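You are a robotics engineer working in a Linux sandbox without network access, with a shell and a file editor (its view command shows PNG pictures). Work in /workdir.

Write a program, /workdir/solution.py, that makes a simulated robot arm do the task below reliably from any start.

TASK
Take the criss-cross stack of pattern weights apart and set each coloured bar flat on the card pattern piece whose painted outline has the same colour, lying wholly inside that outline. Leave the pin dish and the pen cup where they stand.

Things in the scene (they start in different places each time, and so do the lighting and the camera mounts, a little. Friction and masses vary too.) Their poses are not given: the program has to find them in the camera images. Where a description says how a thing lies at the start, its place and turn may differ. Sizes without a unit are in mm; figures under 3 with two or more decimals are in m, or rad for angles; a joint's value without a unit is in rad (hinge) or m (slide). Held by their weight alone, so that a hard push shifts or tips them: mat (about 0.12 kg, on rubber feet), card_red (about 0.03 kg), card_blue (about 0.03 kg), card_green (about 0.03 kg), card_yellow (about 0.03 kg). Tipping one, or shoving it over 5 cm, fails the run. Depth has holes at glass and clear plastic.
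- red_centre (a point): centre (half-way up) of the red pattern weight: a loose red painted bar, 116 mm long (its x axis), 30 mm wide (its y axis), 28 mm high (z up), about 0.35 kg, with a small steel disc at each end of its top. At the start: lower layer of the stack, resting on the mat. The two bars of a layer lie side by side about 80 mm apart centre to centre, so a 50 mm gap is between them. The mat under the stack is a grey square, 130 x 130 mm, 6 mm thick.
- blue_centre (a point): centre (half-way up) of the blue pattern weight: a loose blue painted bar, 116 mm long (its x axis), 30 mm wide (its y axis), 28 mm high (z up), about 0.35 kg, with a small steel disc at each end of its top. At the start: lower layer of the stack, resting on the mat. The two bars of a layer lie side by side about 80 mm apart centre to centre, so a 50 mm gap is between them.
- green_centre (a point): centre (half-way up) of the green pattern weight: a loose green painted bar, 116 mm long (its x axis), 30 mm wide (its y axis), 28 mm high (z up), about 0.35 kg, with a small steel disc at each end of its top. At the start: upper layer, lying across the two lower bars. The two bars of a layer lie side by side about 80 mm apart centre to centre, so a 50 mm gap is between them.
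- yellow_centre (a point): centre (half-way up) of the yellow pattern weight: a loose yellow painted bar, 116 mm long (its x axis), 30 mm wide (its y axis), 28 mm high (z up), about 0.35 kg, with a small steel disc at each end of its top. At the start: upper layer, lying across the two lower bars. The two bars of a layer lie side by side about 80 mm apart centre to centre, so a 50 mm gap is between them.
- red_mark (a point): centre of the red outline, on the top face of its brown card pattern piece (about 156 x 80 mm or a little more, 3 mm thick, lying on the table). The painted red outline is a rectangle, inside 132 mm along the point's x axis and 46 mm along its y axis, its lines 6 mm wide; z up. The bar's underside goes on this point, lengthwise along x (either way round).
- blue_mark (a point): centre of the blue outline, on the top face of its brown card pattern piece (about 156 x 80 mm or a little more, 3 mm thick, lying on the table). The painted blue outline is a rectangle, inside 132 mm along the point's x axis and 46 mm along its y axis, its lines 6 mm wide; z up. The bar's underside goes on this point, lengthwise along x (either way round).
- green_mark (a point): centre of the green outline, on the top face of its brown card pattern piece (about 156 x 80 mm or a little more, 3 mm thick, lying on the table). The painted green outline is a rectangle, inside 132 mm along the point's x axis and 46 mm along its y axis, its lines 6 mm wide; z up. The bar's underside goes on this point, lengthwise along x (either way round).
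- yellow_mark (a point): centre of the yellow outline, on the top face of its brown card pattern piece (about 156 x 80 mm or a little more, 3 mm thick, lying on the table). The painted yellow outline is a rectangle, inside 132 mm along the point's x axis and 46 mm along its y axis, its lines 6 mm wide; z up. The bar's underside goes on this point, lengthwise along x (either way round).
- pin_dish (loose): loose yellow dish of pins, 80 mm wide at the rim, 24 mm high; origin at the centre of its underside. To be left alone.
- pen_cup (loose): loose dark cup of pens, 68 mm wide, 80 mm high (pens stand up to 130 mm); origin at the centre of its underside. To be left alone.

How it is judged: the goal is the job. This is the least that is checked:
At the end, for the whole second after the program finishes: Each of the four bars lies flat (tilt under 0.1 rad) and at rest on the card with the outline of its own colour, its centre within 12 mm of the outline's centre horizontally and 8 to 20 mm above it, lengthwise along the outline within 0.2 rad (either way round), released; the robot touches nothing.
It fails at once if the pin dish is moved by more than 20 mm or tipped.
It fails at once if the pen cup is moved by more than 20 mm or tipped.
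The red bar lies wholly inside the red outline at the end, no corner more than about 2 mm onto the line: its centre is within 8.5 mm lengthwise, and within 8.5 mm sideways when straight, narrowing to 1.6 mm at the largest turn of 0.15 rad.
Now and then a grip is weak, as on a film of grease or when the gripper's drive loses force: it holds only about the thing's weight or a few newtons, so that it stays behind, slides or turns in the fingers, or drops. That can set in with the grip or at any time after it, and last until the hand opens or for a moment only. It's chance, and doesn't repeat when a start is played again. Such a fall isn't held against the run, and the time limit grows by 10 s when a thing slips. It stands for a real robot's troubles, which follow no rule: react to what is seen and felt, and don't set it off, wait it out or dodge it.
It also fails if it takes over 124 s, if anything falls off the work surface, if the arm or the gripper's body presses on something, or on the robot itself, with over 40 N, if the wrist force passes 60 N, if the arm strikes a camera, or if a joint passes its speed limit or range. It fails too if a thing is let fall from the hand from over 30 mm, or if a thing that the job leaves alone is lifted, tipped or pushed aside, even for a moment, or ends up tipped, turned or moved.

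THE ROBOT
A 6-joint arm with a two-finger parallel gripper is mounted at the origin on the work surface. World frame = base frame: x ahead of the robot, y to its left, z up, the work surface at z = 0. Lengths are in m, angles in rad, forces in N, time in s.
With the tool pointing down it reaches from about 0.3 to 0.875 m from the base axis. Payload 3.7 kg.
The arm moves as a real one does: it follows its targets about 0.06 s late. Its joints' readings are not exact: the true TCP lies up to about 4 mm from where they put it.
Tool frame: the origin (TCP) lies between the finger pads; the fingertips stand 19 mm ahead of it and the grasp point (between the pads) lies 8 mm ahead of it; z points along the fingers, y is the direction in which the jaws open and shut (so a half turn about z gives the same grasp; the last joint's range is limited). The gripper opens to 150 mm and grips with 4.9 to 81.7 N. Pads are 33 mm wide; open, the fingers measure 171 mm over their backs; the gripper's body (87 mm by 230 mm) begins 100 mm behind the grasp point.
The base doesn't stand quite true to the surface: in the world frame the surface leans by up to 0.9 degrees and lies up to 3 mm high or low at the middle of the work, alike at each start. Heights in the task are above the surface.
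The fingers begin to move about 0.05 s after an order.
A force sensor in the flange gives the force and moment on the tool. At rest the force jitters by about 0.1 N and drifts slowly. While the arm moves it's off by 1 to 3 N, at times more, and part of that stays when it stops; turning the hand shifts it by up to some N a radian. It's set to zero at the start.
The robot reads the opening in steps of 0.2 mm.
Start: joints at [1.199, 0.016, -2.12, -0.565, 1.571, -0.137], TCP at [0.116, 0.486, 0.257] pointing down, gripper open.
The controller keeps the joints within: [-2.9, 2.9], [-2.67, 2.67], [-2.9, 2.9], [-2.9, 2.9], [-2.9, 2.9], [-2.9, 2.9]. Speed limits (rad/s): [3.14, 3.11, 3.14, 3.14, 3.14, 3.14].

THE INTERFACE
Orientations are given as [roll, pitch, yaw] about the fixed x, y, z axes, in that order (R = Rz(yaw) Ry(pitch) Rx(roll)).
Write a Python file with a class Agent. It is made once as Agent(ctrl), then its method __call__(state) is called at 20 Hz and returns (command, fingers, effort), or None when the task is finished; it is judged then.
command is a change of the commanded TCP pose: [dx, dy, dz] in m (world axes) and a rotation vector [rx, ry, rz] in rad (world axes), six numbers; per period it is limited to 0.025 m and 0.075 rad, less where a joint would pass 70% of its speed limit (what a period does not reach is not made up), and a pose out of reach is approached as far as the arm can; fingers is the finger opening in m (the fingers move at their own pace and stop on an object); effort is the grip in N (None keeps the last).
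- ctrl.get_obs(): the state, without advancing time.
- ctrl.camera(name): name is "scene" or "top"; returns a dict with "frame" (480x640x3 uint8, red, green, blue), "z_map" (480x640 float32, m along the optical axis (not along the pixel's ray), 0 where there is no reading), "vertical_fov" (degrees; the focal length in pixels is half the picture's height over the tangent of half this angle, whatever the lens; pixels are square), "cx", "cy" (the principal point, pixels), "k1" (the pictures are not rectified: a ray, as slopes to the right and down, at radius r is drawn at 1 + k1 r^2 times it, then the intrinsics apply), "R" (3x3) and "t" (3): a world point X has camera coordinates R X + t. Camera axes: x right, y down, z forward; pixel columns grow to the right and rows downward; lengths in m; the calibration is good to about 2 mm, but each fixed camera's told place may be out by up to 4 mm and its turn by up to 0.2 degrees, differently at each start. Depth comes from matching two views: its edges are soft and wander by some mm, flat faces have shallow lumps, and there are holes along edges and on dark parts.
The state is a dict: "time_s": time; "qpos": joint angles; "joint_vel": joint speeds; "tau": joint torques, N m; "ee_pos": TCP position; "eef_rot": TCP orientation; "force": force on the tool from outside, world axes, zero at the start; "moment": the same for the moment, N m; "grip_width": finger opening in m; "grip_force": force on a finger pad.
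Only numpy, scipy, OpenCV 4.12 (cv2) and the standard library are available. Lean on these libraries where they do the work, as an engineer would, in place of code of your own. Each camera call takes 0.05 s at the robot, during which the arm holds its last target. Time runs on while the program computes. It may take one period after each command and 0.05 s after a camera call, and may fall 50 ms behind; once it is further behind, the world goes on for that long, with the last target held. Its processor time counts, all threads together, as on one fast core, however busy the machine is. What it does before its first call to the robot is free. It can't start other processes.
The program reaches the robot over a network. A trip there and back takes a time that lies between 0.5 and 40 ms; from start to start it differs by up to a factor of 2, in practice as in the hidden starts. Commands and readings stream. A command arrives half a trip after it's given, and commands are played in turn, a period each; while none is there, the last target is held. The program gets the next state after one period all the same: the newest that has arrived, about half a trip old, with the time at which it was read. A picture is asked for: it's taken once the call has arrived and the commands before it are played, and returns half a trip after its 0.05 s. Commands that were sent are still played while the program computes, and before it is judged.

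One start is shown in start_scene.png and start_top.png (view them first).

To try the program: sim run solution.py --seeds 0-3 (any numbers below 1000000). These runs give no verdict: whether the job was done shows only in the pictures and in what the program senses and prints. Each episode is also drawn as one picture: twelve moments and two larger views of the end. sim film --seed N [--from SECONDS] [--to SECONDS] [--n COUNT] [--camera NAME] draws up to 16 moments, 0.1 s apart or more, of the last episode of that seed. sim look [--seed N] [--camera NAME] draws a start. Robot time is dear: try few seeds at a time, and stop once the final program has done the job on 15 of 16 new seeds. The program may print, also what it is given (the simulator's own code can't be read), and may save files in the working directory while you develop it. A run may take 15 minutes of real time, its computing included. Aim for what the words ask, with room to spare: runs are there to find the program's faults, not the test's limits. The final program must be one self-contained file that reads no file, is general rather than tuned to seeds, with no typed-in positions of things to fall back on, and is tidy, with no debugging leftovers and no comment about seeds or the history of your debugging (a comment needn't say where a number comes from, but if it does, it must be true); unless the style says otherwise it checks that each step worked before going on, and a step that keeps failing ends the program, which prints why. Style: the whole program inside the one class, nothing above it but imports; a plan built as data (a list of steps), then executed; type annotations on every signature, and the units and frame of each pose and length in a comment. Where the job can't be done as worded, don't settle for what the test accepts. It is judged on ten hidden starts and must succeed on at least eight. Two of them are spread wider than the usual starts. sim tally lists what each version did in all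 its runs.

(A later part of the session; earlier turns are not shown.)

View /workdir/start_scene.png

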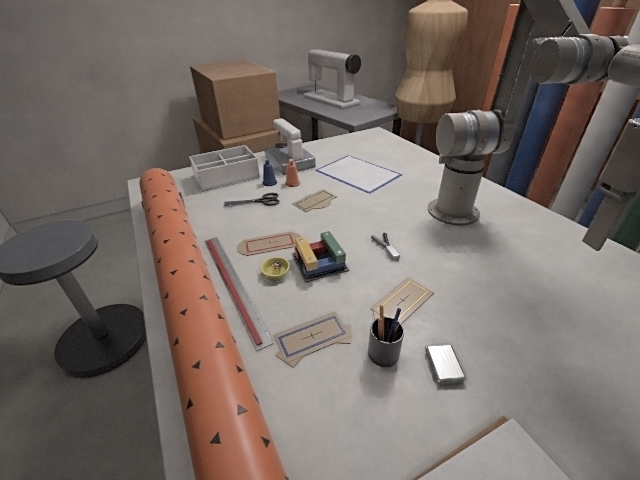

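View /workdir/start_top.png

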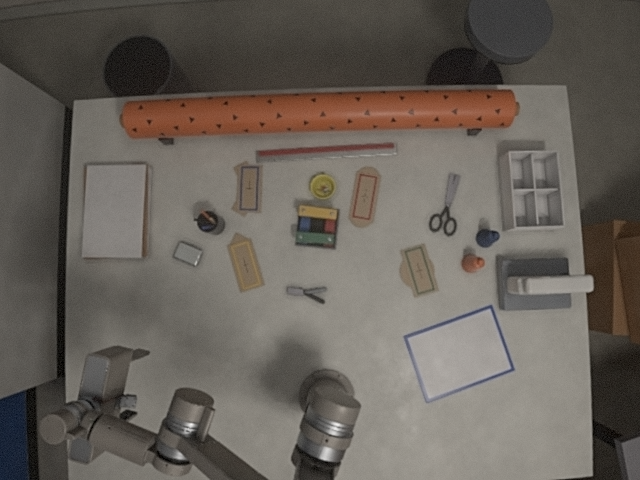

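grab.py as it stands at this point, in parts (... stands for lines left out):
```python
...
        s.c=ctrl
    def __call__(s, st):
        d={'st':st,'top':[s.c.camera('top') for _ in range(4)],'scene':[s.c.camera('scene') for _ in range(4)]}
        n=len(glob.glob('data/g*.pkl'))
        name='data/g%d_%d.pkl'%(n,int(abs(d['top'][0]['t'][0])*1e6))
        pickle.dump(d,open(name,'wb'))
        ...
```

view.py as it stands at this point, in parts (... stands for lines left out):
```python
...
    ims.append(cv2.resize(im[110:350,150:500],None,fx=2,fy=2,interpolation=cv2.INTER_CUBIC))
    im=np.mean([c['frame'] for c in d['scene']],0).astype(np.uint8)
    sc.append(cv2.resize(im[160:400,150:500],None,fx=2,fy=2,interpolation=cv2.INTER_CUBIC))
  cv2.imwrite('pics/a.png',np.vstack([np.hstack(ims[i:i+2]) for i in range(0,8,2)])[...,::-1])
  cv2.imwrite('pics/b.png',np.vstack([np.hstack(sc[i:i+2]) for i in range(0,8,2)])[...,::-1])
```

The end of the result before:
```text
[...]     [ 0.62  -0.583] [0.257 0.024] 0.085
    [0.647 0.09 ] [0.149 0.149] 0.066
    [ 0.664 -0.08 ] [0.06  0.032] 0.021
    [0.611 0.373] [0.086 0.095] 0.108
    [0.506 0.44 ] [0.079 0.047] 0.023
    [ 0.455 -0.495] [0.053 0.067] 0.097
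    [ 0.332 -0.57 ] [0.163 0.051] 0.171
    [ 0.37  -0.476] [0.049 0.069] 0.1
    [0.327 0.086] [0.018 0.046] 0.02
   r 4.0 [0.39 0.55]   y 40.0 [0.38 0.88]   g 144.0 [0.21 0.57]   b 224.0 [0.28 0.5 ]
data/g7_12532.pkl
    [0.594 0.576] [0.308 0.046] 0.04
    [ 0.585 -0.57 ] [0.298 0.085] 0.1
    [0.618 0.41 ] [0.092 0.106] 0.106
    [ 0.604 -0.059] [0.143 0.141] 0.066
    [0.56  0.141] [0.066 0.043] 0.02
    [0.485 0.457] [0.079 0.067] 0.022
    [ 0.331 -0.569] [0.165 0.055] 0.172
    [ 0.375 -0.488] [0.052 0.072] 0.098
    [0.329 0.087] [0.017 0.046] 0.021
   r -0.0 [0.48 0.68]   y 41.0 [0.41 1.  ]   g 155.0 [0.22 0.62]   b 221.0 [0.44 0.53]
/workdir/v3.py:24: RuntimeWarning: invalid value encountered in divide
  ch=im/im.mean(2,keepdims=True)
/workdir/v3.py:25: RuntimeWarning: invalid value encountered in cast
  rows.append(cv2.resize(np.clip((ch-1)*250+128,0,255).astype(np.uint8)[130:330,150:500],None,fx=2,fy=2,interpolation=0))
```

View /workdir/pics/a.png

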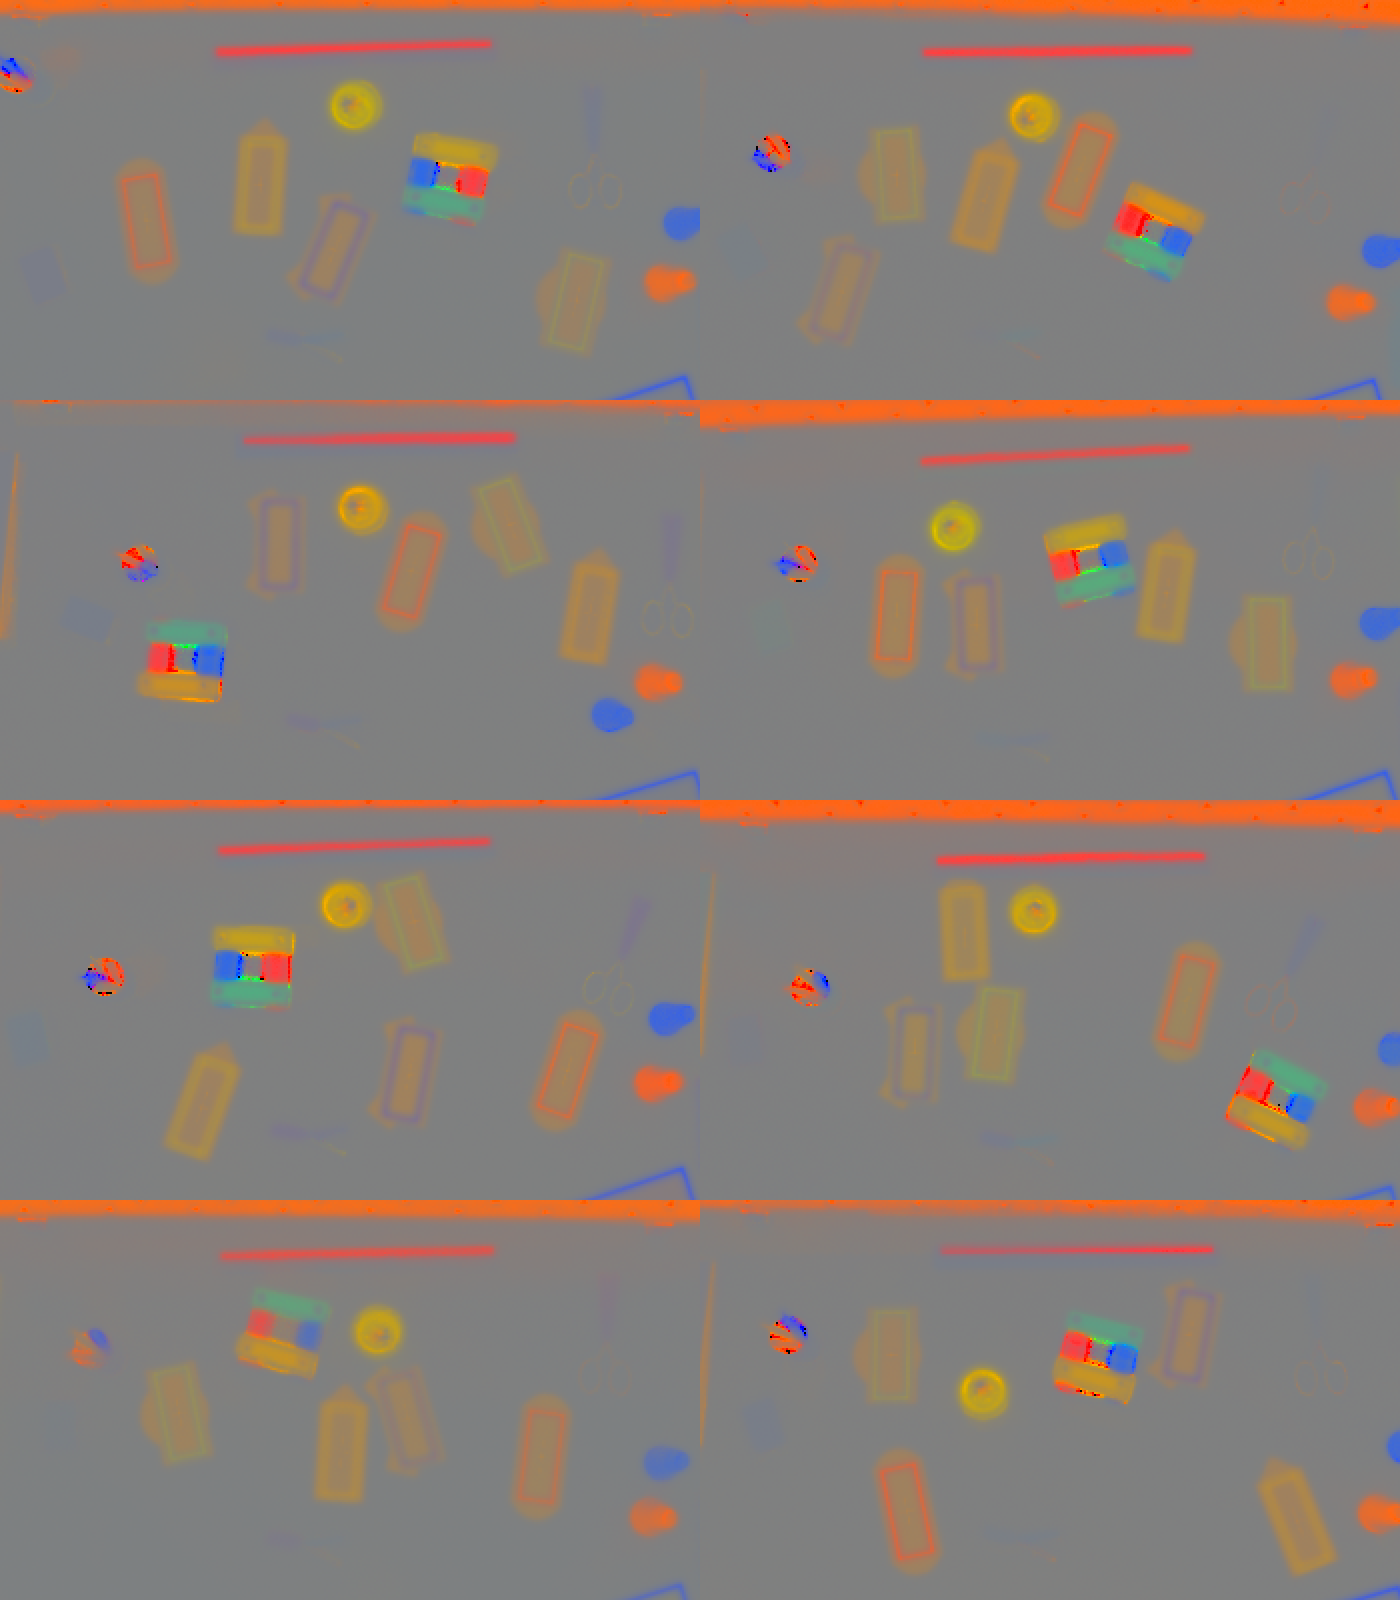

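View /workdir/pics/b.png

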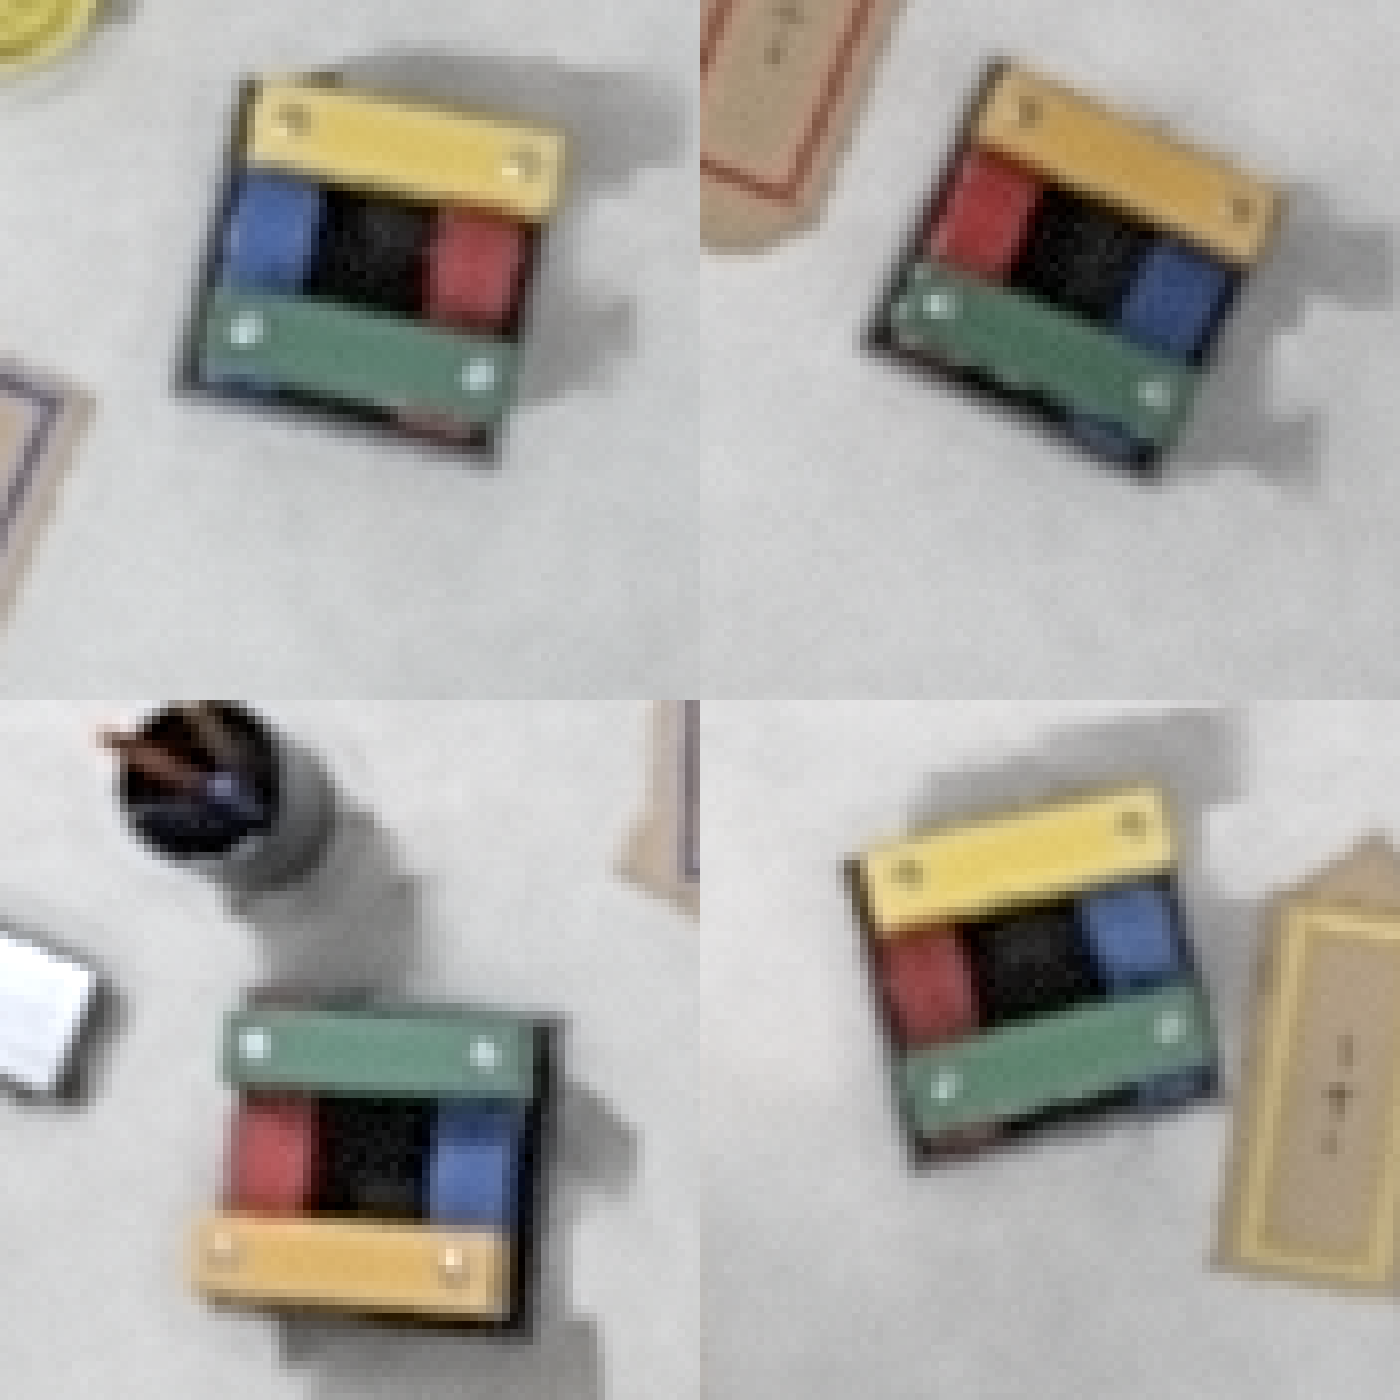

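```bash
cd /workdir; cat > solution.py <<'E'
from collections.abc import Callable, Generator
from dataclasses import dataclass, replace
from typing import Any

import cv2
import numpy as np
from scipy import ndimage
from scipy.optimize import linear_sum_assignment, minimize
from scipy.spatial.transform import Rotation, Slerp


class Agent:
    """Takes the stack of pattern weights apart and lays each bar inside its own outline.

    Lengths are in m, angles in rad, forces in N and times in s, unless noted. Frames:
      world  the robot's base frame, as its joint readings tell it.
      table  x, y: world x, y as the top camera tells them; z: height above the work surface.
      bar    origin at a bar's centre, x along it, z out of the face with the steel discs.
      hand   the tool's axes (z along the fingers, y across the jaws), origin at the grasp point.
    """

    Command = tuple[np.ndarray, float, float]
    Task = Generator[Command, None, Any]

    class StepFailed(Exception):
        """A step did not have its intended result; the message says why."""

    @dataclass(frozen=True)
    class Step:
        action: str  # name of the method that carries the step out
        arguments: tuple[str, ...]
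        tries: int

    @dataclass(frozen=True)
    class Pose:
        pos: np.ndarray  # m, in the frame named where the pose is used
        rot: Rotation  # from the posed thing's axes to that frame

    @dataclass(frozen=True)
    class View:
        camera: dict[str, Any]  # calibration, world frame
        plane: np.ndarray  # the surface as this camera sees it: world z = plane . (x, y, 1), m
        rgb: np.ndarray  # per pixel, scaled so that the bare surface is (1, 1, 1)
        hsv: np.ndarray  # per pixel, hue in degrees
        points: np.ndarray  # per pixel, m, table frame

    @dataclass(frozen=True)
    class Grasp:
        pick: "Agent.Pose"  # hand pose, table frame
        place: "Agent.Pose"  # hand pose, table frame
        span: float  # m, the bar's size between the pads
        opening: float  # m, finger opening on the way in and out

    # The things, m.
    COLOURS = ("green", "yellow", "red", "blue")  # upper layer first
    HUES = {"red": 0.0, "yellow": 43.0, "green": 150.0, "blue": 221.0}  # degrees
    BAR_HALF = np.array([0.058, 0.015, 0.014])  # bar frame
    DISC_X = 0.043  # bar frame, either way from the centre
    OUTLINE_HALF = np.array([0.066, 0.023])  # inside of the line, along and across
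    LINE_WIDTH = 0.006
    CARD_TOP = 0.003  # table z
    PEN_TOP = 0.135  # table z, with a margin
    SEARCH_AREA = np.array([[0.22, -0.60], [0.85, 0.60]])  # lowest and highest table x, y

    # The hand, m, hand frame.
    TCP_TO_GRASP = 0.008
    TIP_Z = 0.011
    FINGER_HALF_X = 0.0165
    FINGER_THICKNESS = 0.012
    BODY_Z = -0.100
    BODY_HALF = np.array([0.0435, 0.115])

    # Motion and checks.
    PERIOD = 0.05  # s
    TRAVEL_Z = 0.19  # m, table z of the empty hand in transit
    LOOKOUT = np.array([0.19, 0.32])  # m, table x and |y|: the arm hides none of the work here
    GRASP_Z = 0.005  # m, grasp point above the bar's centre
    TRAVEL_SPEED = 0.42  # m/s
    CARRY_SPEED = 0.25  # m/s
    TURN_SPEED = 1.3  # rad/s
    GRIP = 30.0  # N
    LIGHT_GRIP = 6.0  # N, lets a bar that has slipped settle flat between the pads
    GOOD_MARGIN = 0.004  # m from every corner to the line; a centred bar has 0.008
    LEAST_MARGIN = 0.001  # m, enough when there is no time or try left to do better
    TIME_LIMIT = 124.0  # s
    MOVE_TIME = 15.0  # s, allowance for moving one bar

    def __init__(self, ctrl: Any) -> None:
        self.ctrl = ctrl
        self.state: dict[str, Any] = {}
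        self.opening = 0.066  # m, commanded
        self.effort = self.GRIP
        self.held_span: float | None = None  # m, while a bar should be in the hand
        self.rays: dict[str, np.ndarray] = {}
        self.view: Agent.View | None = None  # the latest picture from the top camera
        self.surface = np.zeros(3)  # world z = surface . (x, y, 1), m
        self.marks: dict[str, Agent.Pose] = {}  # outline centres, table frame
        self.offset = np.zeros(2)  # m, world x, y minus table x, y
        self.offset_cov = np.eye(2) * 0.006**2  # m^2
        self.moves = dict.fromkeys(self.COLOURS, 0)
        self.runner = self.execute(self.build_plan())

    def __call__(self, state: dict[str, Any]) -> Command | None:
        self.state = state
        return next(self.runner, None)

    # ------------------------------------------------------------------ plan

    def build_plan(self) -> list[Step]:
        plan = [self.Step("survey", (), tries=3)]
        plan += [self.Step("deliver", (colour,), tries=6) for colour in self.COLOURS]
        plan += [self.Step("inspect", (), tries=3)]
        return plan

    def execute(self, plan: list[Step]) -> Task:
        for step in plan:
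            name = " ".join((step.action, *step.arguments))
            for _ in range(step.tries):
                try:
                    yield from getattr(self, step.action)(*step.arguments)
                    break
                except self.StepFailed as failure:
                    print(f"{self.state['time_s']:.1f} s, {name}: {failure}")
                    yield from self.withdraw_and_look()
            else:
                print(f"Stopped: '{name}' failed {step.tries} times, for the reasons above.")
                return
        print(f"Done after {self.state['time_s']:.1f} s.")

    def survey(self) -> Task:
        """Finds the work surface and the four outlines."""
        yield self.command()
        self.view = self.take_view("top")
        self.surface = (self.view.plane + self.take_view("scene").plane) / 2
        self.marks = self.find_marks()

    def deliver(self, colour: str) -> Task:
        """Moves a bar onto its outline, unless it lies there already, and checks the result."""
        bar = self.find_bar(colour)
        if self.is_well_placed(colour, bar):
            return
        goal = self.resting_pose(colour, bar)
        obstacles = self.find_obstacles(bar)
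        grasp = self.choose_grasp(bar, goal, obstacles)
        route = self.choose_route(bar, grasp, obstacles)
        self.moves[colour] += 1
        yield from self.pick(grasp)
        yield from self.carry(route)
        seated_as_planned = yield from self.place(grasp)
        yield from self.withdraw_and_look()
        bar = self.find_bar(colour)
        if seated_as_planned:
            self.learn_offset(grasp, bar.pos[:2] - goal.pos[:2])
        if not self.is_well_placed(colour, bar):
            raise self.StepFailed(f"it lies {self.margin(colour, bar) * 1000:.1f} mm inside the line")

    def inspect(self) -> Task:
        """Checks all the bars in the last picture, and puts right any that was disturbed."""
        for colour in self.COLOURS:
            bar = self.find_bar(colour)
            if not self.is_well_placed(colour, bar, self.LEAST_MARGIN):
                yield from self.deliver(colour)
                bar = self.find_bar(colour)
            print(f"{colour}: every corner {self.margin(colour, bar) * 1000:.1f} mm or more inside the line")

    def is_well_placed(self, colour: str, bar: Pose, needed: float | None = None) -> bool:
        """Whether a bar (table frame) lies flat with `needed` m or more to its outline."""
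        if needed is None:
            moves_left = 1 + sum(count == 0 for count in self.moves.values())
            time_to_spare = self.state["time_s"] + moves_left * self.MOVE_TIME < self.TIME_LIMIT
            fussy = time_to_spare and self.moves[colour] < 3
            needed = self.GOOD_MARGIN if fussy else self.LEAST_MARGIN
        on_card = abs(bar.pos[2] - self.BAR_HALF[2] - self.CARD_TOP) < 0.007
        flat = bar.rot.apply([0, 0, 1])[2] > np.cos(0.1)
        if np.linalg.norm(bar.pos[:2] - self.marks[colour].pos[:2]) < 0.08:
            self.marks[colour] = self.fit_mark(self.marks[colour], bar)
        return bool(on_card and flat and self.margin(colour, bar) >= needed)

    def margin(self, colour: str, bar: Pose) -> float:
        """Least distance in m from a corner of the bar (table frame) out to its outline."""
        corners = bar.pos + bar.rot.apply(self.BAR_HALF * [[1, 1, 0], [1, -1, 0], [-1, 1, 0], [-1, -1, 0]])
        return float((self.OUTLINE_HALF - abs(self.seen_from(self.marks[colour], corners)[:, :2])).min())

    def learn_offset(self, grasp: Grasp, error: np.ndarray) -> None:
        """Kalman update of the camera-to-robot offset from a placement's error (m, table x, y).

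        The jaws centre the bar, but along the pads it keeps the error it was picked with.
        """
        if np.linalg.norm(error) > 0.025:
            return
        pads_at_pick, pads_at_place = (pose.rot.apply([1, 0, 0])[:2] for pose in (grasp.pick, grasp.place))
        model = np.eye(2) - np.outer(pads_at_place, pads_at_pick)
        cov = self.offset_cov + np.eye(2) * 0.001**2
        gain = cov @ model.T @ np.linalg.inv(model @ cov @ model.T + np.eye(2) * 0.0015**2)
        self.offset = self.offset - gain @ error
        self.offset_cov = cov - gain @ model @ cov

    # ------------------------------------------------------------ perception

    def take_view(self, name: str) -> View:
        """Averages a few pictures from one camera and fits the work surface to them."""
        shots = [self.ctrl.camera(name) for _ in range(3)]
        camera = shots[0]
        depths = np.array([shot["z_map"] for shot in shots])
        readings = (depths > 0).sum(axis=0)
        depth = depths.sum(axis=0) / np.maximum(readings, 1)
        nearest = ndimage.distance_transform_edt(readings == 0, return_distances=False, return_indices=True)
        if name not in self.rays:
            pixels = np.dstack(np.meshgrid(np.arange(depth.shape[1]), np.arange(depth.shape[0])))
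            slopes = cv2.undistortPoints(pixels.reshape(-1, 1, 2).astype(np.float32), *self.lens(camera))
            self.rays[name] = np.dstack([slopes.reshape(pixels.shape), np.ones(depth.shape)])
        points = (self.rays[name] * depth[tuple(nearest)][..., None] - camera["t"]) @ camera["R"]

        near_surface = self.in_search_area(points) & (abs(points[..., 2]) < 0.02)
        sample = points[near_surface][::5]
        design = np.column_stack([sample[:, :2], np.ones(len(sample))])
        bare = np.ones(len(sample), bool)
        for _ in range(5):
            plane = np.linalg.lstsq(design[bare], sample[bare, 2], rcond=None)[0]
            residual = sample[:, 2] - design @ plane
            bare = abs(residual) < 2.3 * residual[bare].std()
        points[..., 2] -= points[..., :2] @ plane[:2] + plane[2]

        rgb = np.mean([shot["frame"] for shot in shots], axis=0, dtype=np.float32) + 1
        rgb /= np.median(rgb[near_surface][::5], axis=0)
        return self.View(camera, plane, rgb, cv2.cvtColor(rgb, cv2.COLOR_RGB2HSV), points)

    @staticmethod
    def lens(camera: dict[str, Any]) -> tuple[np.ndarray, np.ndarray]:
        """OpenCV's camera matrix (pixels) and distortion coefficients."""
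        focal = camera["frame"].shape[0] / 2 / np.tan(np.radians(camera["vertical_fov"]) / 2)
        matrix = np.array([[focal, 0, camera["cx"]], [0, focal, camera["cy"]], [0, 0, 1]])
        return matrix, np.array([camera["k1"], 0, 0, 0])

    def in_search_area(self, points: np.ndarray) -> np.ndarray:
        (x0, y0), (x1, y1) = self.SEARCH_AREA
        return (points[..., 0] > x0) & (points[..., 0] < x1) & (points[..., 1] > y0) & (points[..., 1] < y1)

    def colours_at(self, points: np.ndarray, view: View | None = None) -> np.ndarray:
        """The picture's colours at points (m, table frame, shape rows x columns x 3)."""
        view = view or self.view
        world = points.copy()
        world[..., 2] += points[..., :2] @ view.plane[:2] + view.plane[2]
        local = world @ view.camera["R"].T + view.camera["t"]
        slopes = local[..., :2] / local[..., 2:]
        matrix, distortion = self.lens(view.camera)
        slopes *= 1 + distortion[0] * (slopes**2).sum(axis=-1, keepdims=True)
        pixels = (slopes * matrix[0, 0] + matrix[:2, 2]).astype(np.float32)
        return cv2.remap(view.rgb, pixels, None, cv2.INTER_LINEAR, borderMode=cv2.BORDER_REPLICATE)

    @staticmethod
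    def rectangle(half: np.ndarray, z: float = 0.0) -> tuple[np.ndarray, np.ndarray]:
        """Points (m) along a centred rectangle's sides, short of its corners, and their normals."""
        points, normals = [], []
        for axis in (0, 1):
            along = np.linspace(-1, 1, int(half[1 - axis] / 0.0015)) * (half[1 - axis] - 0.005)
            for sign in (-1, 1):
                normal = sign * np.eye(3)[axis]
                points.append(normal * half[axis] + np.outer(along, np.eye(3)[1 - axis]) + [0, 0, z])
                normals.append(np.tile(normal, (len(along), 1)))
        return np.vstack(points), np.vstack(normals)

    def refine(self, pose: Pose, score: Callable[[Pose], float]) -> Pose:
        """Slides and turns a pose (table frame) over the table to the nearest peak of a score."""

        def nudged(change: np.ndarray) -> Agent.Pose:  # mm, mm, degrees
            turn = Rotation.from_euler("z", change[2], degrees=True)
            return self.Pose(pose.pos + [change[0] / 1000, change[1] / 1000, 0], turn * pose.rot)

        def cost(change: np.ndarray) -> float:
            return -score(nudged(change))

        simplex = np.vstack([np.zeros(3), 1.5 * np.eye(3)])
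        options = {"initial_simplex": simplex, "xatol": 0.1, "fatol": np.inf, "maxfev": 120}
        return nudged(minimize(cost, np.zeros(3), method="Nelder-Mead", options=options).x)

    def find_marks(self) -> dict[str, Pose]:
        """Finds four thin rectangles on brown card, then tells them apart by colour."""
        cell = 0.0025  # m per cell of the table map
        xs, ys = (np.arange(low, high, cell) for low, high in self.SEARCH_AREA.T)
        grid = np.dstack(np.meshgrid(xs, ys, [self.CARD_TOP], indexing="ij"))
        picture = self.colours_at(grid)
        backdrop = cv2.medianBlur(np.clip(picture * 160, 1, 255).astype(np.uint8), 9).astype(np.float32) / 160
        hue, saturation, value = cv2.split(cv2.cvtColor(backdrop, cv2.COLOR_RGB2HSV))
        card = (abs((hue - 35 + 180) % 360 - 180) < 45) & (saturation > 0.08) & (saturation < 0.45) & (value > 0.4)
        lines = np.minimum(np.linalg.norm(np.log(picture / backdrop), axis=2), 0.15) * card

        line, _ = self.rectangle(self.OUTLINE_HALF + self.LINE_WIDTH / 2)
        reach = int(np.linalg.norm(line, axis=1).max() / cell) + 2  # cells
        yaws = np.radians(np.arange(-90, 90, 4))
        scores = []
        for yaw in yaws:
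            kernel = np.zeros((2 * reach + 1,) * 2, np.float32)
            cells = np.rint(Rotation.from_euler("z", yaw).apply(line)[:, :2] / cell).astype(int) + reach
            np.add.at(kernel, tuple(cells.T), 1 / len(line))
            scores.append(cv2.filter2D(lines, -1, kernel, borderType=cv2.BORDER_CONSTANT))
        best = np.max(scores, axis=0) * ndimage.binary_erosion(ndimage.binary_closing(card, iterations=3), iterations=5)

        marks = []
        for _ in self.COLOURS:
            peak = np.unravel_index(best.argmax(), best.shape)
            if best[peak] < 0.06:
                raise self.StepFailed(f"only {len(marks)} outlines are to be seen")
            yaw = yaws[np.argmax([score[peak] for score in scores])]
            marks.append(self.fit_mark(self.Pose(grid[peak], Rotation.from_euler("z", yaw))))
            best[np.linalg.norm(grid - grid[peak], axis=2) < 0.07] = 0

        # How each paint differs from the card, in the logarithms of red, green and blue.
        paints = {"red": (0, -1, -0.8), "yellow": (1, 1, -0.3), "green": (-1, -0.5, -0.6), "blue": (-1, -0.8, 0.1)}
        directions = np.array([paints[colour] / np.linalg.norm(paints[colour]) for colour in self.COLOURS])
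        contrasts = np.array([self.line_contrast(mark).mean(axis=0) for mark in marks])
        likeness = directions @ (contrasts / np.linalg.norm(contrasts, axis=1, keepdims=True)).T
        rows, columns = linear_sum_assignment(likeness, maximize=True)
        if likeness[rows, columns].min() < 0.7:
            raise self.StepFailed("the outlines do not show the four expected colours")
        return {self.COLOURS[row]: marks[column] for row, column in zip(rows, columns)}

    def line_contrast(self, mark: Pose) -> np.ndarray:
        """Log colour of the line less that of the card beside it, all round an outline (table frame)."""
        line, normals = self.rectangle(self.OUTLINE_HALF + self.LINE_WIDTH / 2)
        samples = line + np.multiply.outer([0, -self.LINE_WIDTH, self.LINE_WIDTH], normals)
        on, inside, outside = np.log(self.colours_at(mark.pos + samples @ mark.rot.as_matrix().T))
        return on - (inside + outside) / 2

    def fit_mark(self, mark: Pose, bar: Pose | None = None) -> Pose:
        """Refines an outline's pose, leaving out what a bar hides of it (both in the table frame)."""
        line, _ = self.rectangle(self.OUTLINE_HALF + self.LINE_WIDTH / 2)
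        line = mark.pos + mark.rot.apply(line)
        visible = np.ones(len(line), bool)
        if bar is not None:
            eye = -self.view.camera["t"] @ self.view.camera["R"]
            for height in np.array([0, 1, 2]) * self.BAR_HALF[2]:
                on_sight_line = line + (eye - line) * height / eye[2]
                visible &= (abs(self.seen_from(bar, on_sight_line))[:, :2] > self.BAR_HALF[:2] + 0.008).any(axis=1)

        def contrast(pose: Agent.Pose) -> float:
            return float(np.linalg.norm(self.line_contrast(pose)[visible].mean(axis=0)))

        return self.refine(mark, contrast) if visible.mean() > 0.25 else mark

    def find_bar(self, colour: str) -> Pose:
        """The pose (table frame) of an uncovered bar."""
        hue, saturation, _ = cv2.split(self.view.hsv)
        points = self.view.points
        painted = (abs((hue - self.HUES[colour] + 180) % 360 - 180) < (18 if colour in ("red", "yellow") else 40))
        painted &= saturation > (0.25 if colour in ("red", "yellow") else 0.12)
        raised = (points[..., 2] > 0.019) & (points[..., 2] < 0.11) & self.in_search_area(points)
        mask = cv2.morphologyEx((painted & raised).astype(np.uint8), cv2.MORPH_CLOSE, np.ones((3, 3)))
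        count, labels = cv2.connectedComponents(cv2.morphologyEx(mask, cv2.MORPH_OPEN, np.ones((5, 5))))
        candidates = []
        for label in range(1, count):
            blob = points[labels == label]
            variances, axes = np.linalg.eigh(np.cov(blob[:, :2].T))
            misfit = np.linalg.norm(np.sqrt(3 * abs(variances[::-1])) - self.BAR_HALF[:2])  # m
            candidates.append((misfit, label, blob.mean(axis=0), np.arctan2(axes[1, 1], axes[0, 1])))
        if not candidates or min(candidates)[0] > 0.016:
            raise self.StepFailed(f"the {colour} bar is not to be seen whole")
        _, label, centre, yaw = min(candidates)

        blob = self.seen_from(self.Pose(centre, Rotation.from_euler("z", yaw)), points[labels == label])
        spine = blob[(abs(blob[:, 0]) < 0.048) & (abs(blob[:, 1]) < 0.008)]
        slope, rise = np.polyfit(spine[:, 0], spine[:, 2], 1)
        rot = Rotation.from_euler("yz", [-np.arctan(slope) if abs(slope) > 0.08 else 0, yaw])
        return self.fit_bar(self.Pose(centre + [0, 0, rise] - rot.apply([0, 0, self.BAR_HALF[2]]), rot))

    def fit_bar(self, bar: Pose) -> Pose:
        """Refines a bar's pose (table frame) so that its visible edges meet those in the picture."""
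        edges, normals = self.rectangle(self.BAR_HALF[:2], self.BAR_HALF[2])
        eye = self.seen_from(bar, -self.view.camera["t"] @ self.view.camera["R"])
        facing = ((eye - edges) * normals).sum(axis=1) > 0
        edges = np.vstack([edges, edges[facing] * [1, 1, -1]])
        normals = np.vstack([normals, normals[facing]])
        weights = np.concatenate([np.where(facing, 0.5, 1.0), np.full(facing.sum(), 0.5)])
        samples = edges + np.multiply.outer([-0.002, 0.002], normals)

        def edge_strength(pose: Agent.Pose) -> float:
            inside, outside = self.colours_at(pose.pos + samples @ pose.rot.as_matrix().T)
            return float(weights @ np.linalg.norm(inside - outside, axis=1))

        return self.refine(bar, edge_strength)

    def find_obstacles(self, bar: Pose) -> np.ndarray:
        """Points (m, table frame) on the tops of everything but the given bar."""
        points = self.view.points.copy()
        inside = self.in_search_area(points)
        # Depth misses the thin pens, so the dark cup is taken to be as tall as they can stand.
        count, labels = cv2.connectedComponents((inside & (points[..., 2] > 0.072)).astype(np.uint8))
        for label in range(1, count):
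            blob = labels == label
            if np.percentile(self.view.hsv[blob, 2], 25) < 0.35:
                points[blob, 2] = np.maximum(points[blob, 2], self.PEN_TOP)
        points = points[inside & (points[..., 2] > 0.008)]
        own = (abs(self.seen_from(bar, points))[:, :2] < self.BAR_HALF[:2] + 0.009).all(axis=1)
        return points[~own]

    @staticmethod
    def seen_from(pose: Pose, points: np.ndarray) -> np.ndarray:
        """Points (m) taken from the frame a pose is given in to the posed thing's own frame."""
        return (points - pose.pos) @ pose.rot.as_matrix()

    # ------------------------------------------------------ grasps and routes

    def resting_pose(self, colour: str, bar: Pose) -> Pose:
        """Where a bar is to lie (table frame), the way round that needs the lesser turn."""
        mark = self.marks[colour]
        same_way = mark.rot.apply([1, 0, 0]) @ bar.rot.apply([1, 0, 0]) > 0
        return self.Pose(mark.pos + [0, 0, self.BAR_HALF[2]], mark.rot * Rotation.from_euler("z", 0 if same_way else np.pi))

    def choose_grasp(self, bar: Pose, goal: Pose, obstacles: np.ndarray) -> Grasp:
        """The plainest grasp that has room both at the bar and at its goal (table frame)."""
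        # Shift along the bar (m), turn about it (rad), opening (m), handicap (m of clearance).
        options = [(shift, 0.0, opening, abs(shift) * 0.2 + (0.066 - opening) * 0.15)
                   for shift in (0.0, 0.012, -0.012, 0.024, -0.024) for opening in (0.066, 0.054)]
        options.append((0.0, np.pi / 2, 0.146, 0.004))
        rated = []
        for shift, turn, opening, handicap in options:
            point = [shift, 0, self.GRASP_Z]  # bar frame
            ways = [Rotation.from_euler("xz", [np.pi, turn + flip]) for flip in (0, np.pi)]
            pairs = [[self.Pose(pose.pos + pose.rot.apply(point), pose.rot * way) for pose in (bar, goal)] for way in ways]
            pick, place = min(pairs, key=self.wrist_twist)
            room = min(self.clearance(pose, opening, obstacles) for pose in (pick, place))
            span = 2 * self.BAR_HALF[0 if turn else 1]
            rated.append((min(room, 0.012) - handicap, len(rated), room, self.Grasp(pick, place, span, opening)))
        _, _, room, grasp = max(rated)
        if room <= 0:
            raise self.StepFailed("no grasp leaves room for the hand")
        return grasp

    @staticmethod
    def wrist_twist(poses: list[Pose]) -> float:
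        """The largest angle between the hand's x axis and the arm's heading, over poses (table frame)."""
        return max(abs(np.angle(complex(*pose.rot.apply([1, 0, 0])[:2]) / complex(*pose.pos[:2]))) for pose in poses)

    def clearance(self, hand: Pose, opening: float, obstacles: np.ndarray) -> float:
        """Distance in m from the fingers and body at a pose (table frame) to the nearest obstacle.

        Heights are known better than places, so gaps along the fingers count double.
        """
        x, y, z = self.seen_from(hand, obstacles).T
        finger_half = self.FINGER_THICKNESS / 2
        fingers = [abs(x) - self.FINGER_HALF_X, abs(abs(y) - opening / 2 - finger_half) - finger_half, 2 * (z - self.TIP_Z)]
        body = [abs(x) - self.BODY_HALF[0], abs(y) - self.BODY_HALF[1], 2 * (z - self.BODY_Z)]
        return float(np.linalg.norm(np.maximum([fingers, body], 0), axis=1).min(initial=1.0))

    def choose_route(self, bar: Pose, grasp: Grasp, obstacles: np.ndarray) -> list[Pose]:
        """Hand poses (table frame) of a low, level path that goes round things rather than over them."""
        start, end = grasp.pick.pos[:2], grasp.place.pos[:2]
        distance = np.linalg.norm(end - start)
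        sideways = np.array([start[1] - end[1], end[0] - start[0]]) / max(distance, 1e-6)
        shares = np.linspace(0, 1, 25)
        turns = Slerp([0, 1], Rotation.concatenate([grasp.pick.rot, grasp.place.rot]))(shares)
        bar_in_hand = grasp.pick.rot.inv() * bar.rot
        centre_in_hand = self.seen_from(grasp.pick, bar.pos)
        hang = self.GRASP_Z + self.BAR_HALF[2]  # m, from the grasp point down to the bar's underside
        short_hop = distance < 0.03
        margin = 0.005 if short_hop else 0.025  # m, all round the bar and the hand
        obstacles = obstacles[::2]
        rated = []
        for bulge in (0.0,) if short_hop else (0.0, 0.05, -0.05, 0.1, -0.1, 0.15, -0.15, 0.2, -0.2):  # m
            path = start + np.outer(shares, end - start) + np.outer(bulge * np.sin(np.pi * shares), sideways)
            radii = np.linalg.norm(path, axis=1)
            if bulge and (radii.min() < 0.33 or radii.max() > 0.8):
                continue
            level = max(grasp.pick.pos[2], grasp.place.pos[2]) + (0.012 if short_hop else 0.025)
            overflown = 0.0
            for xy, turn in zip(path, turns):
                hand = self.Pose(np.append(xy, level), turn)
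                carried = self.Pose(hand.pos + turn.apply(centre_in_hand), turn * bar_in_hand)
                near = obstacles[(abs(obstacles[:, :2] - xy) < 0.16).all(axis=1)]
                below_bar = (abs(self.seen_from(carried, near))[:, :2] < self.BAR_HALF[:2] + margin + 0.01).all(axis=1)
                below_body = (abs(self.seen_from(hand, near))[:, :2] < self.BODY_HALF + margin).all(axis=1)
                top = near[below_bar, 2].max(initial=0)
                level = max(level, top + hang + margin, near[below_body, 2].max(initial=0) + self.BODY_Z + margin)
                overflown += (top > 0.013) / len(path)
            length = np.linalg.norm(np.diff(path, axis=0), axis=1).sum()
            route = [self.Pose(np.append(xy, level), turn) for xy, turn in zip(path, turns)]
            rated.append((length * (1 + 4 * overflown) + 5 * level, len(rated), route))
        return min(rated)[2]

    # -------------------------------------------------------------- handling

    def pick(self, grasp: Grasp) -> Task:
        self.opening, self.effort = grasp.opening, self.GRIP
        yield from self.travel(self.at_height(grasp.pick, self.TRAVEL_Z))
        yield from self.follow([self.at_height(grasp.pick, grasp.pick.pos[2] + 0.035)], self.CARRY_SPEED)
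        yield from self.wait(0.2)
        if (yield from self.lower(grasp.pick, 0.05, 6.0, self.state["force"][2])):
            raise self.StepFailed("a finger met something on the way down")
        yield from self.wait(0.1)
        self.opening = 0.0
        yield from self.wait_for_fingers()
        if abs(self.state["grip_width"] - grasp.span) > 0.006:
            width = self.state["grip_width"]
            self.opening = grasp.opening
            yield from self.wait_for_fingers()
            raise self.StepFailed(f"the fingers closed to {width * 1000:.0f} mm")
        self.held_span = grasp.span

    def carry(self, route: list[Pose]) -> Task:
        yield from self.follow(route[:1], 0.12)
        yield from self.follow(route[1:], self.CARRY_SPEED)

    def place(self, grasp: Grasp) -> Task:
        """Sets the bar down by feel; returns whether it touched down at the expected height."""
        seat = grasp.place.pos[2]
        yield from self.wait(0.25)
        hanging = self.state["force"][2]
        touched = yield from self.lower(self.at_height(grasp.place, seat + 0.008), 0.05, 4.0, hanging)
        if not touched:
            touched = yield from self.lower(self.at_height(grasp.place, seat - 0.008), 0.012, 3.0, hanging)
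        early = self.hand_pose().pos[2] > seat + 0.005
        if early:
            self.effort = self.LIGHT_GRIP
            yield from self.lower(grasp.place, 0.015, 14.0, hanging)
        self.held_span = None
        self.opening = grasp.opening
        yield from self.wait_for_fingers()
        return touched and not early

    def withdraw_and_look(self) -> Task:
        """Raises the empty hand, swings it out of the top camera's way and takes a new picture."""
        self.held_span = None
        yield from self.wait(0.1)
        hand = self.hand_pose()
        yield from self.follow([self.at_height(hand, max(hand.pos[2], self.TRAVEL_Z))], self.TRAVEL_SPEED)
        x, y = self.LOOKOUT * [1, np.copysign(1, hand.pos[1])]
        facing_out = Rotation.from_euler("xz", [np.pi, np.arctan2(y, x) / 2])
        yield from self.travel(self.Pose(np.array([x, y, self.TRAVEL_Z]), facing_out))
        self.view = self.take_view("top")
        yield self.command()

    # ---------------------------------------------------------------- motion

    def hand_pose(self) -> Pose:
        """The measured pose of the hand, table frame."""
        rot = Rotation.from_euler("xyz", self.state["eef_rot"])
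        pos = self.state["ee_pos"] + rot.apply([0, 0, self.TCP_TO_GRASP])
        return self.Pose(pos - [*self.offset, self.surface @ [*pos[:2], 1]], rot)

    def at_height(self, pose: Pose, z: float) -> Pose:
        """The pose moved to table z (m)."""
        return replace(pose, pos=np.append(pose.pos[:2], z))

    def command(self, target: Pose | None = None) -> Command:
        """This period's command, towards a hand pose (table frame) or else to hold still."""
        if self.held_span is not None and self.state["grip_width"] < self.held_span - 0.008:
            raise self.StepFailed("the bar slipped out of the fingers")
        if self.commanded is None:
            self.commanded = self.Pose(self.state["ee_pos"], Rotation.from_euler("xyz", self.state["eef_rot"]))
        change = np.zeros(6)
        if target is not None:
            pos = target.pos + [*self.offset, self.surface @ [*target.pos[:2], 1]]
            tcp = self.Pose(pos - target.rot.apply([0, 0, self.TCP_TO_GRASP]), target.rot)
            change = np.concatenate([tcp.pos - self.commanded.pos, (tcp.rot * self.commanded.rot.inv()).as_rotvec()])
            self.commanded = tcp
        return change, self.opening, self.effort

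    def commanded_hand(self) -> Pose:
        """The commanded pose of the hand, table frame."""
        pos = self.commanded.pos + self.commanded.rot.apply([0, 0, self.TCP_TO_GRASP])
        return self.Pose(pos - [*self.offset, self.surface @ [*pos[:2], 1]], self.commanded.rot)

    def wait(self, seconds: float) -> Task:
        for _ in range(round(seconds / self.PERIOD)):
            yield self.command()

    def wait_for_fingers(self) -> Task:
        yield from self.wait(0.2)
        for _ in range(30):
            before = self.state["grip_width"]
            yield from self.wait(0.1)
            if abs(self.state["grip_width"] - before) < 0.0005:
                return

    def travel(self, goal: Pose) -> Task:
        """Swings the hand round the base to a pose (table frame)."""
        start = self.commanded_hand()
        shares = np.linspace(0, 1, 20)[1:]
        first, last = complex(*start.pos[:2]), complex(*goal.pos[:2])
        arc = first * (last / first) ** shares
        heights = start.pos[2] + shares * (goal.pos[2] - start.pos[2])
        # The wrist turns through the arm's heading, as its joint cannot go the other way round.
        yaws = [np.angle(xy) + np.angle(complex(*pose.rot.apply([1, 0, 0])[:2]) / xy) for xy, pose in ((first, start), (last, goal))]
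        spin = Rotation.from_euler("z", shares * (yaws[1] - yaws[0]))
        lean = (start.rot.inv() * spin[-1].inv() * goal.rot).as_rotvec()
        turns = spin * start.rot * Rotation.from_rotvec(np.outer(shares, lean))
        path = [self.Pose(np.array([xy.real, xy.imag, z]), turn) for xy, z, turn in zip(arc, heights, turns)]
        yield from self.follow(path, self.TRAVEL_SPEED)

    def follow(self, path: list[Pose], speed: float) -> Task:
        """Moves through hand poses (table frame) from rest to rest, at no more than `speed` m/s."""
        path = [self.commanded_hand(), *path]
        places = np.array([pose.pos for pose in path])
        turns = Rotation.concatenate([pose.rot for pose in path])
        legs = np.maximum(np.linalg.norm(np.diff(places, axis=0), axis=1) / speed,
                          (turns[1:] * turns[:-1].inv()).magnitude() / self.TURN_SPEED)  # s at full speed
        knots = np.concatenate([[0], np.cumsum(legs + 1e-6)])
        ramp = np.hanning(10)[1:-1]
        pace = np.convolve(np.ones(int(np.ceil(knots[-1] / self.PERIOD))), ramp)
        moments = np.minimum(np.cumsum(pace) / pace.sum(), 1) * knots[-1]
        for moment, turn in zip(moments, Slerp(knots, turns)(moments)):
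            yield self.command(self.Pose(np.array([np.interp(moment, knots, axis) for axis in places.T]), turn))

    def lower(self, goal: Pose, speed: float, limit: float, baseline: float) -> Task:
        """Descends to a pose (table frame) at `speed` m/s.

        Returns True as soon as the upward force exceeds `baseline` by `limit` N.
        """
        z = self.commanded_hand().pos[2]
        while z > goal.pos[2]:
            if self.state["force"][2] - baseline > limit:
                return True
            z = max(z - speed * self.PERIOD, goal.pos[2])
            yield self.command(self.at_height(goal, z))
        return False
E
sed -i 's/^        self.held_span: float.*/&\n        self.commanded: Agent.Pose | None = None  # TCP, world frame/' solution.py
cat > off.py <<'E'
import pickle,glob,cv2,numpy as np,time,sys
from solution import Agent
from view import proj
class C:
    def __init__(s,d): s.d=d;s.i=0
    def camera(s,n): s.i+=1; return s.d[n][s.i%len(s.d[n])]
def draw(a,im,pose,half,z,col,S):
    P=pose.pos+pose.rot.apply(np.c_[np.array([[1,1],[1,-1],[-1,-1],[-1,1]])*half,[z]*4]);P[:,2]+=P[:,:2]@a.view.plane[:2]+a.view.plane[2]
    cv2.polylines(im,[(((proj(a.view.camera,P)+.5)*S-.5)*16).astype(np.int32)],True,col,1,cv2.LINE_AA,4)
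if __name__=='__main__':
  ims=[]
  for fn in sorted(glob.glob('data/g*.pkl')):
    d=pickle.load(open(fn,'rb'));a=Agent(C(d));t=time.process_time()
    a.view=a.take_view('top');t1=time.process_time();a.marks=a.find_marks();t2=time.process_time()
    S=3;im=cv2.resize(d['top'][0]['frame'],None,fx=S,fy=S,interpolation=cv2.INTER_CUBIC)
    print(fn,round(t1-t,2),round(t2-t1,2))
    for c,m in a.marks.items():
        print('  ',c,m.pos.round(3),a.line_contrast(m).mean(0).round(2)); draw(a,im,m,a.OUTLINE_HALF+.003,0,(255,255,255),S)
    bs=[]
    for c in('green','yellow'):
        t=time.process_time();b=a.find_bar(c);t1=time.process_time();draw(a,im,b,a.BAR_HALF[:2],.014,(255,0,255),S);bs.append(b)
        o=a.find_obstacles(b);g=a.choose_grasp(b,a.resting_pose(c,b),o);r=a.choose_route(b,g,o)
        print('  bar',c,b.pos.round(4),b.rot.as_euler('xyz').round(3),g.span,g.opening,a.seen_from(b,g.pick.pos).round(3),[round(a.clearance(p,g.opening,o),3) for p in(g.pick,g.place)],r[0].pos[2].round(3),round(t1-t,2),round(time.process_time()-t1,2),(o[:,2]==.135).sum())
        cv2.polylines(im,[(proj(a.view.camera,np.array([[*p.pos[:2],0] for p in r]))*S).astype(np.int32)],False,(0,0,255))
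    print('  rel',a.seen_from(bs[0],bs[1].pos).round(4))
    H=a.view.points[...,2];n,l=cv2.connectedComponents((a.in_search_area(a.view.points)&(H>.072)).astype(np.uint8))
    print('  ',[(a.view.points[l==i][:,:2].mean(0).round(2).tolist(),np.percentile(a.view.hsv[l==i,2],25).round(2).item()) for i in range(1,n) if 30<(l==i).sum()<500])
    ims.append(im[130*S:320*S,170*S:480*S])
  cv2.imwrite('pics/a.png',np.vstack([np.hstack(ims[i:i+2]) for i in range(0,8,2)])[...,::-1])
E
OMP_NUM_THREADS=1 python3 off.py
```

View /workdir/pics/a.png

```text
data/g0_19681.pkl 0.34 0.94
   green [0.513 0.305 0.003] [-0.25 -0.37 -0.43]
   yellow [0.568 0.128 0.003] [0.13 0.13 0.12]
   red [0.579 0.317 0.003] [-0.1  -0.15 -0.17]
   blue [ 0.384 -0.358  0.003] [-0.34 -0.34 -0.41]
  bar green [ 0.5325 -0.1439  0.0466] [0.    0.    1.361] 0.03 0.066 [-0.012 -0.     0.005] [0.015, 0.077] 0.095 0.06 0.21 29
  bar yellow [ 0.6094 -0.1697  0.0475] [0.    0.    1.385] 0.03 0.066 [0.    0.    0.005] [0.014, 0.083] 0.11 0.04 0.27 29
  rel [-0.0092 -0.0806  0.0009]
   [([0.75, 0.51], 0.44999998807907104), ([0.63, -0.58], 1.0299999713897705), ([0.72, 0.5], 0.47999998927116394), ([0.5, -0.53], 0.44999998807907104), ([0.41, -0.49], 0.9399999976158142)]
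Traceback (most recent call last):
  File "/workdir/off.py", line 14, in <module>
    a.view=a.take_view('top');t1=time.process_time();a.marks=a.find_marks();t2=time.process_time()
                                                             ~~~~~~~~~~~~^^
  File "/workdir/solution.py", line 316, in find_marks
    raise self.StepFailed("the outlines do not show the four expected colours")
solution.Agent.StepFailed: the outlines do not show the four expected colours
```

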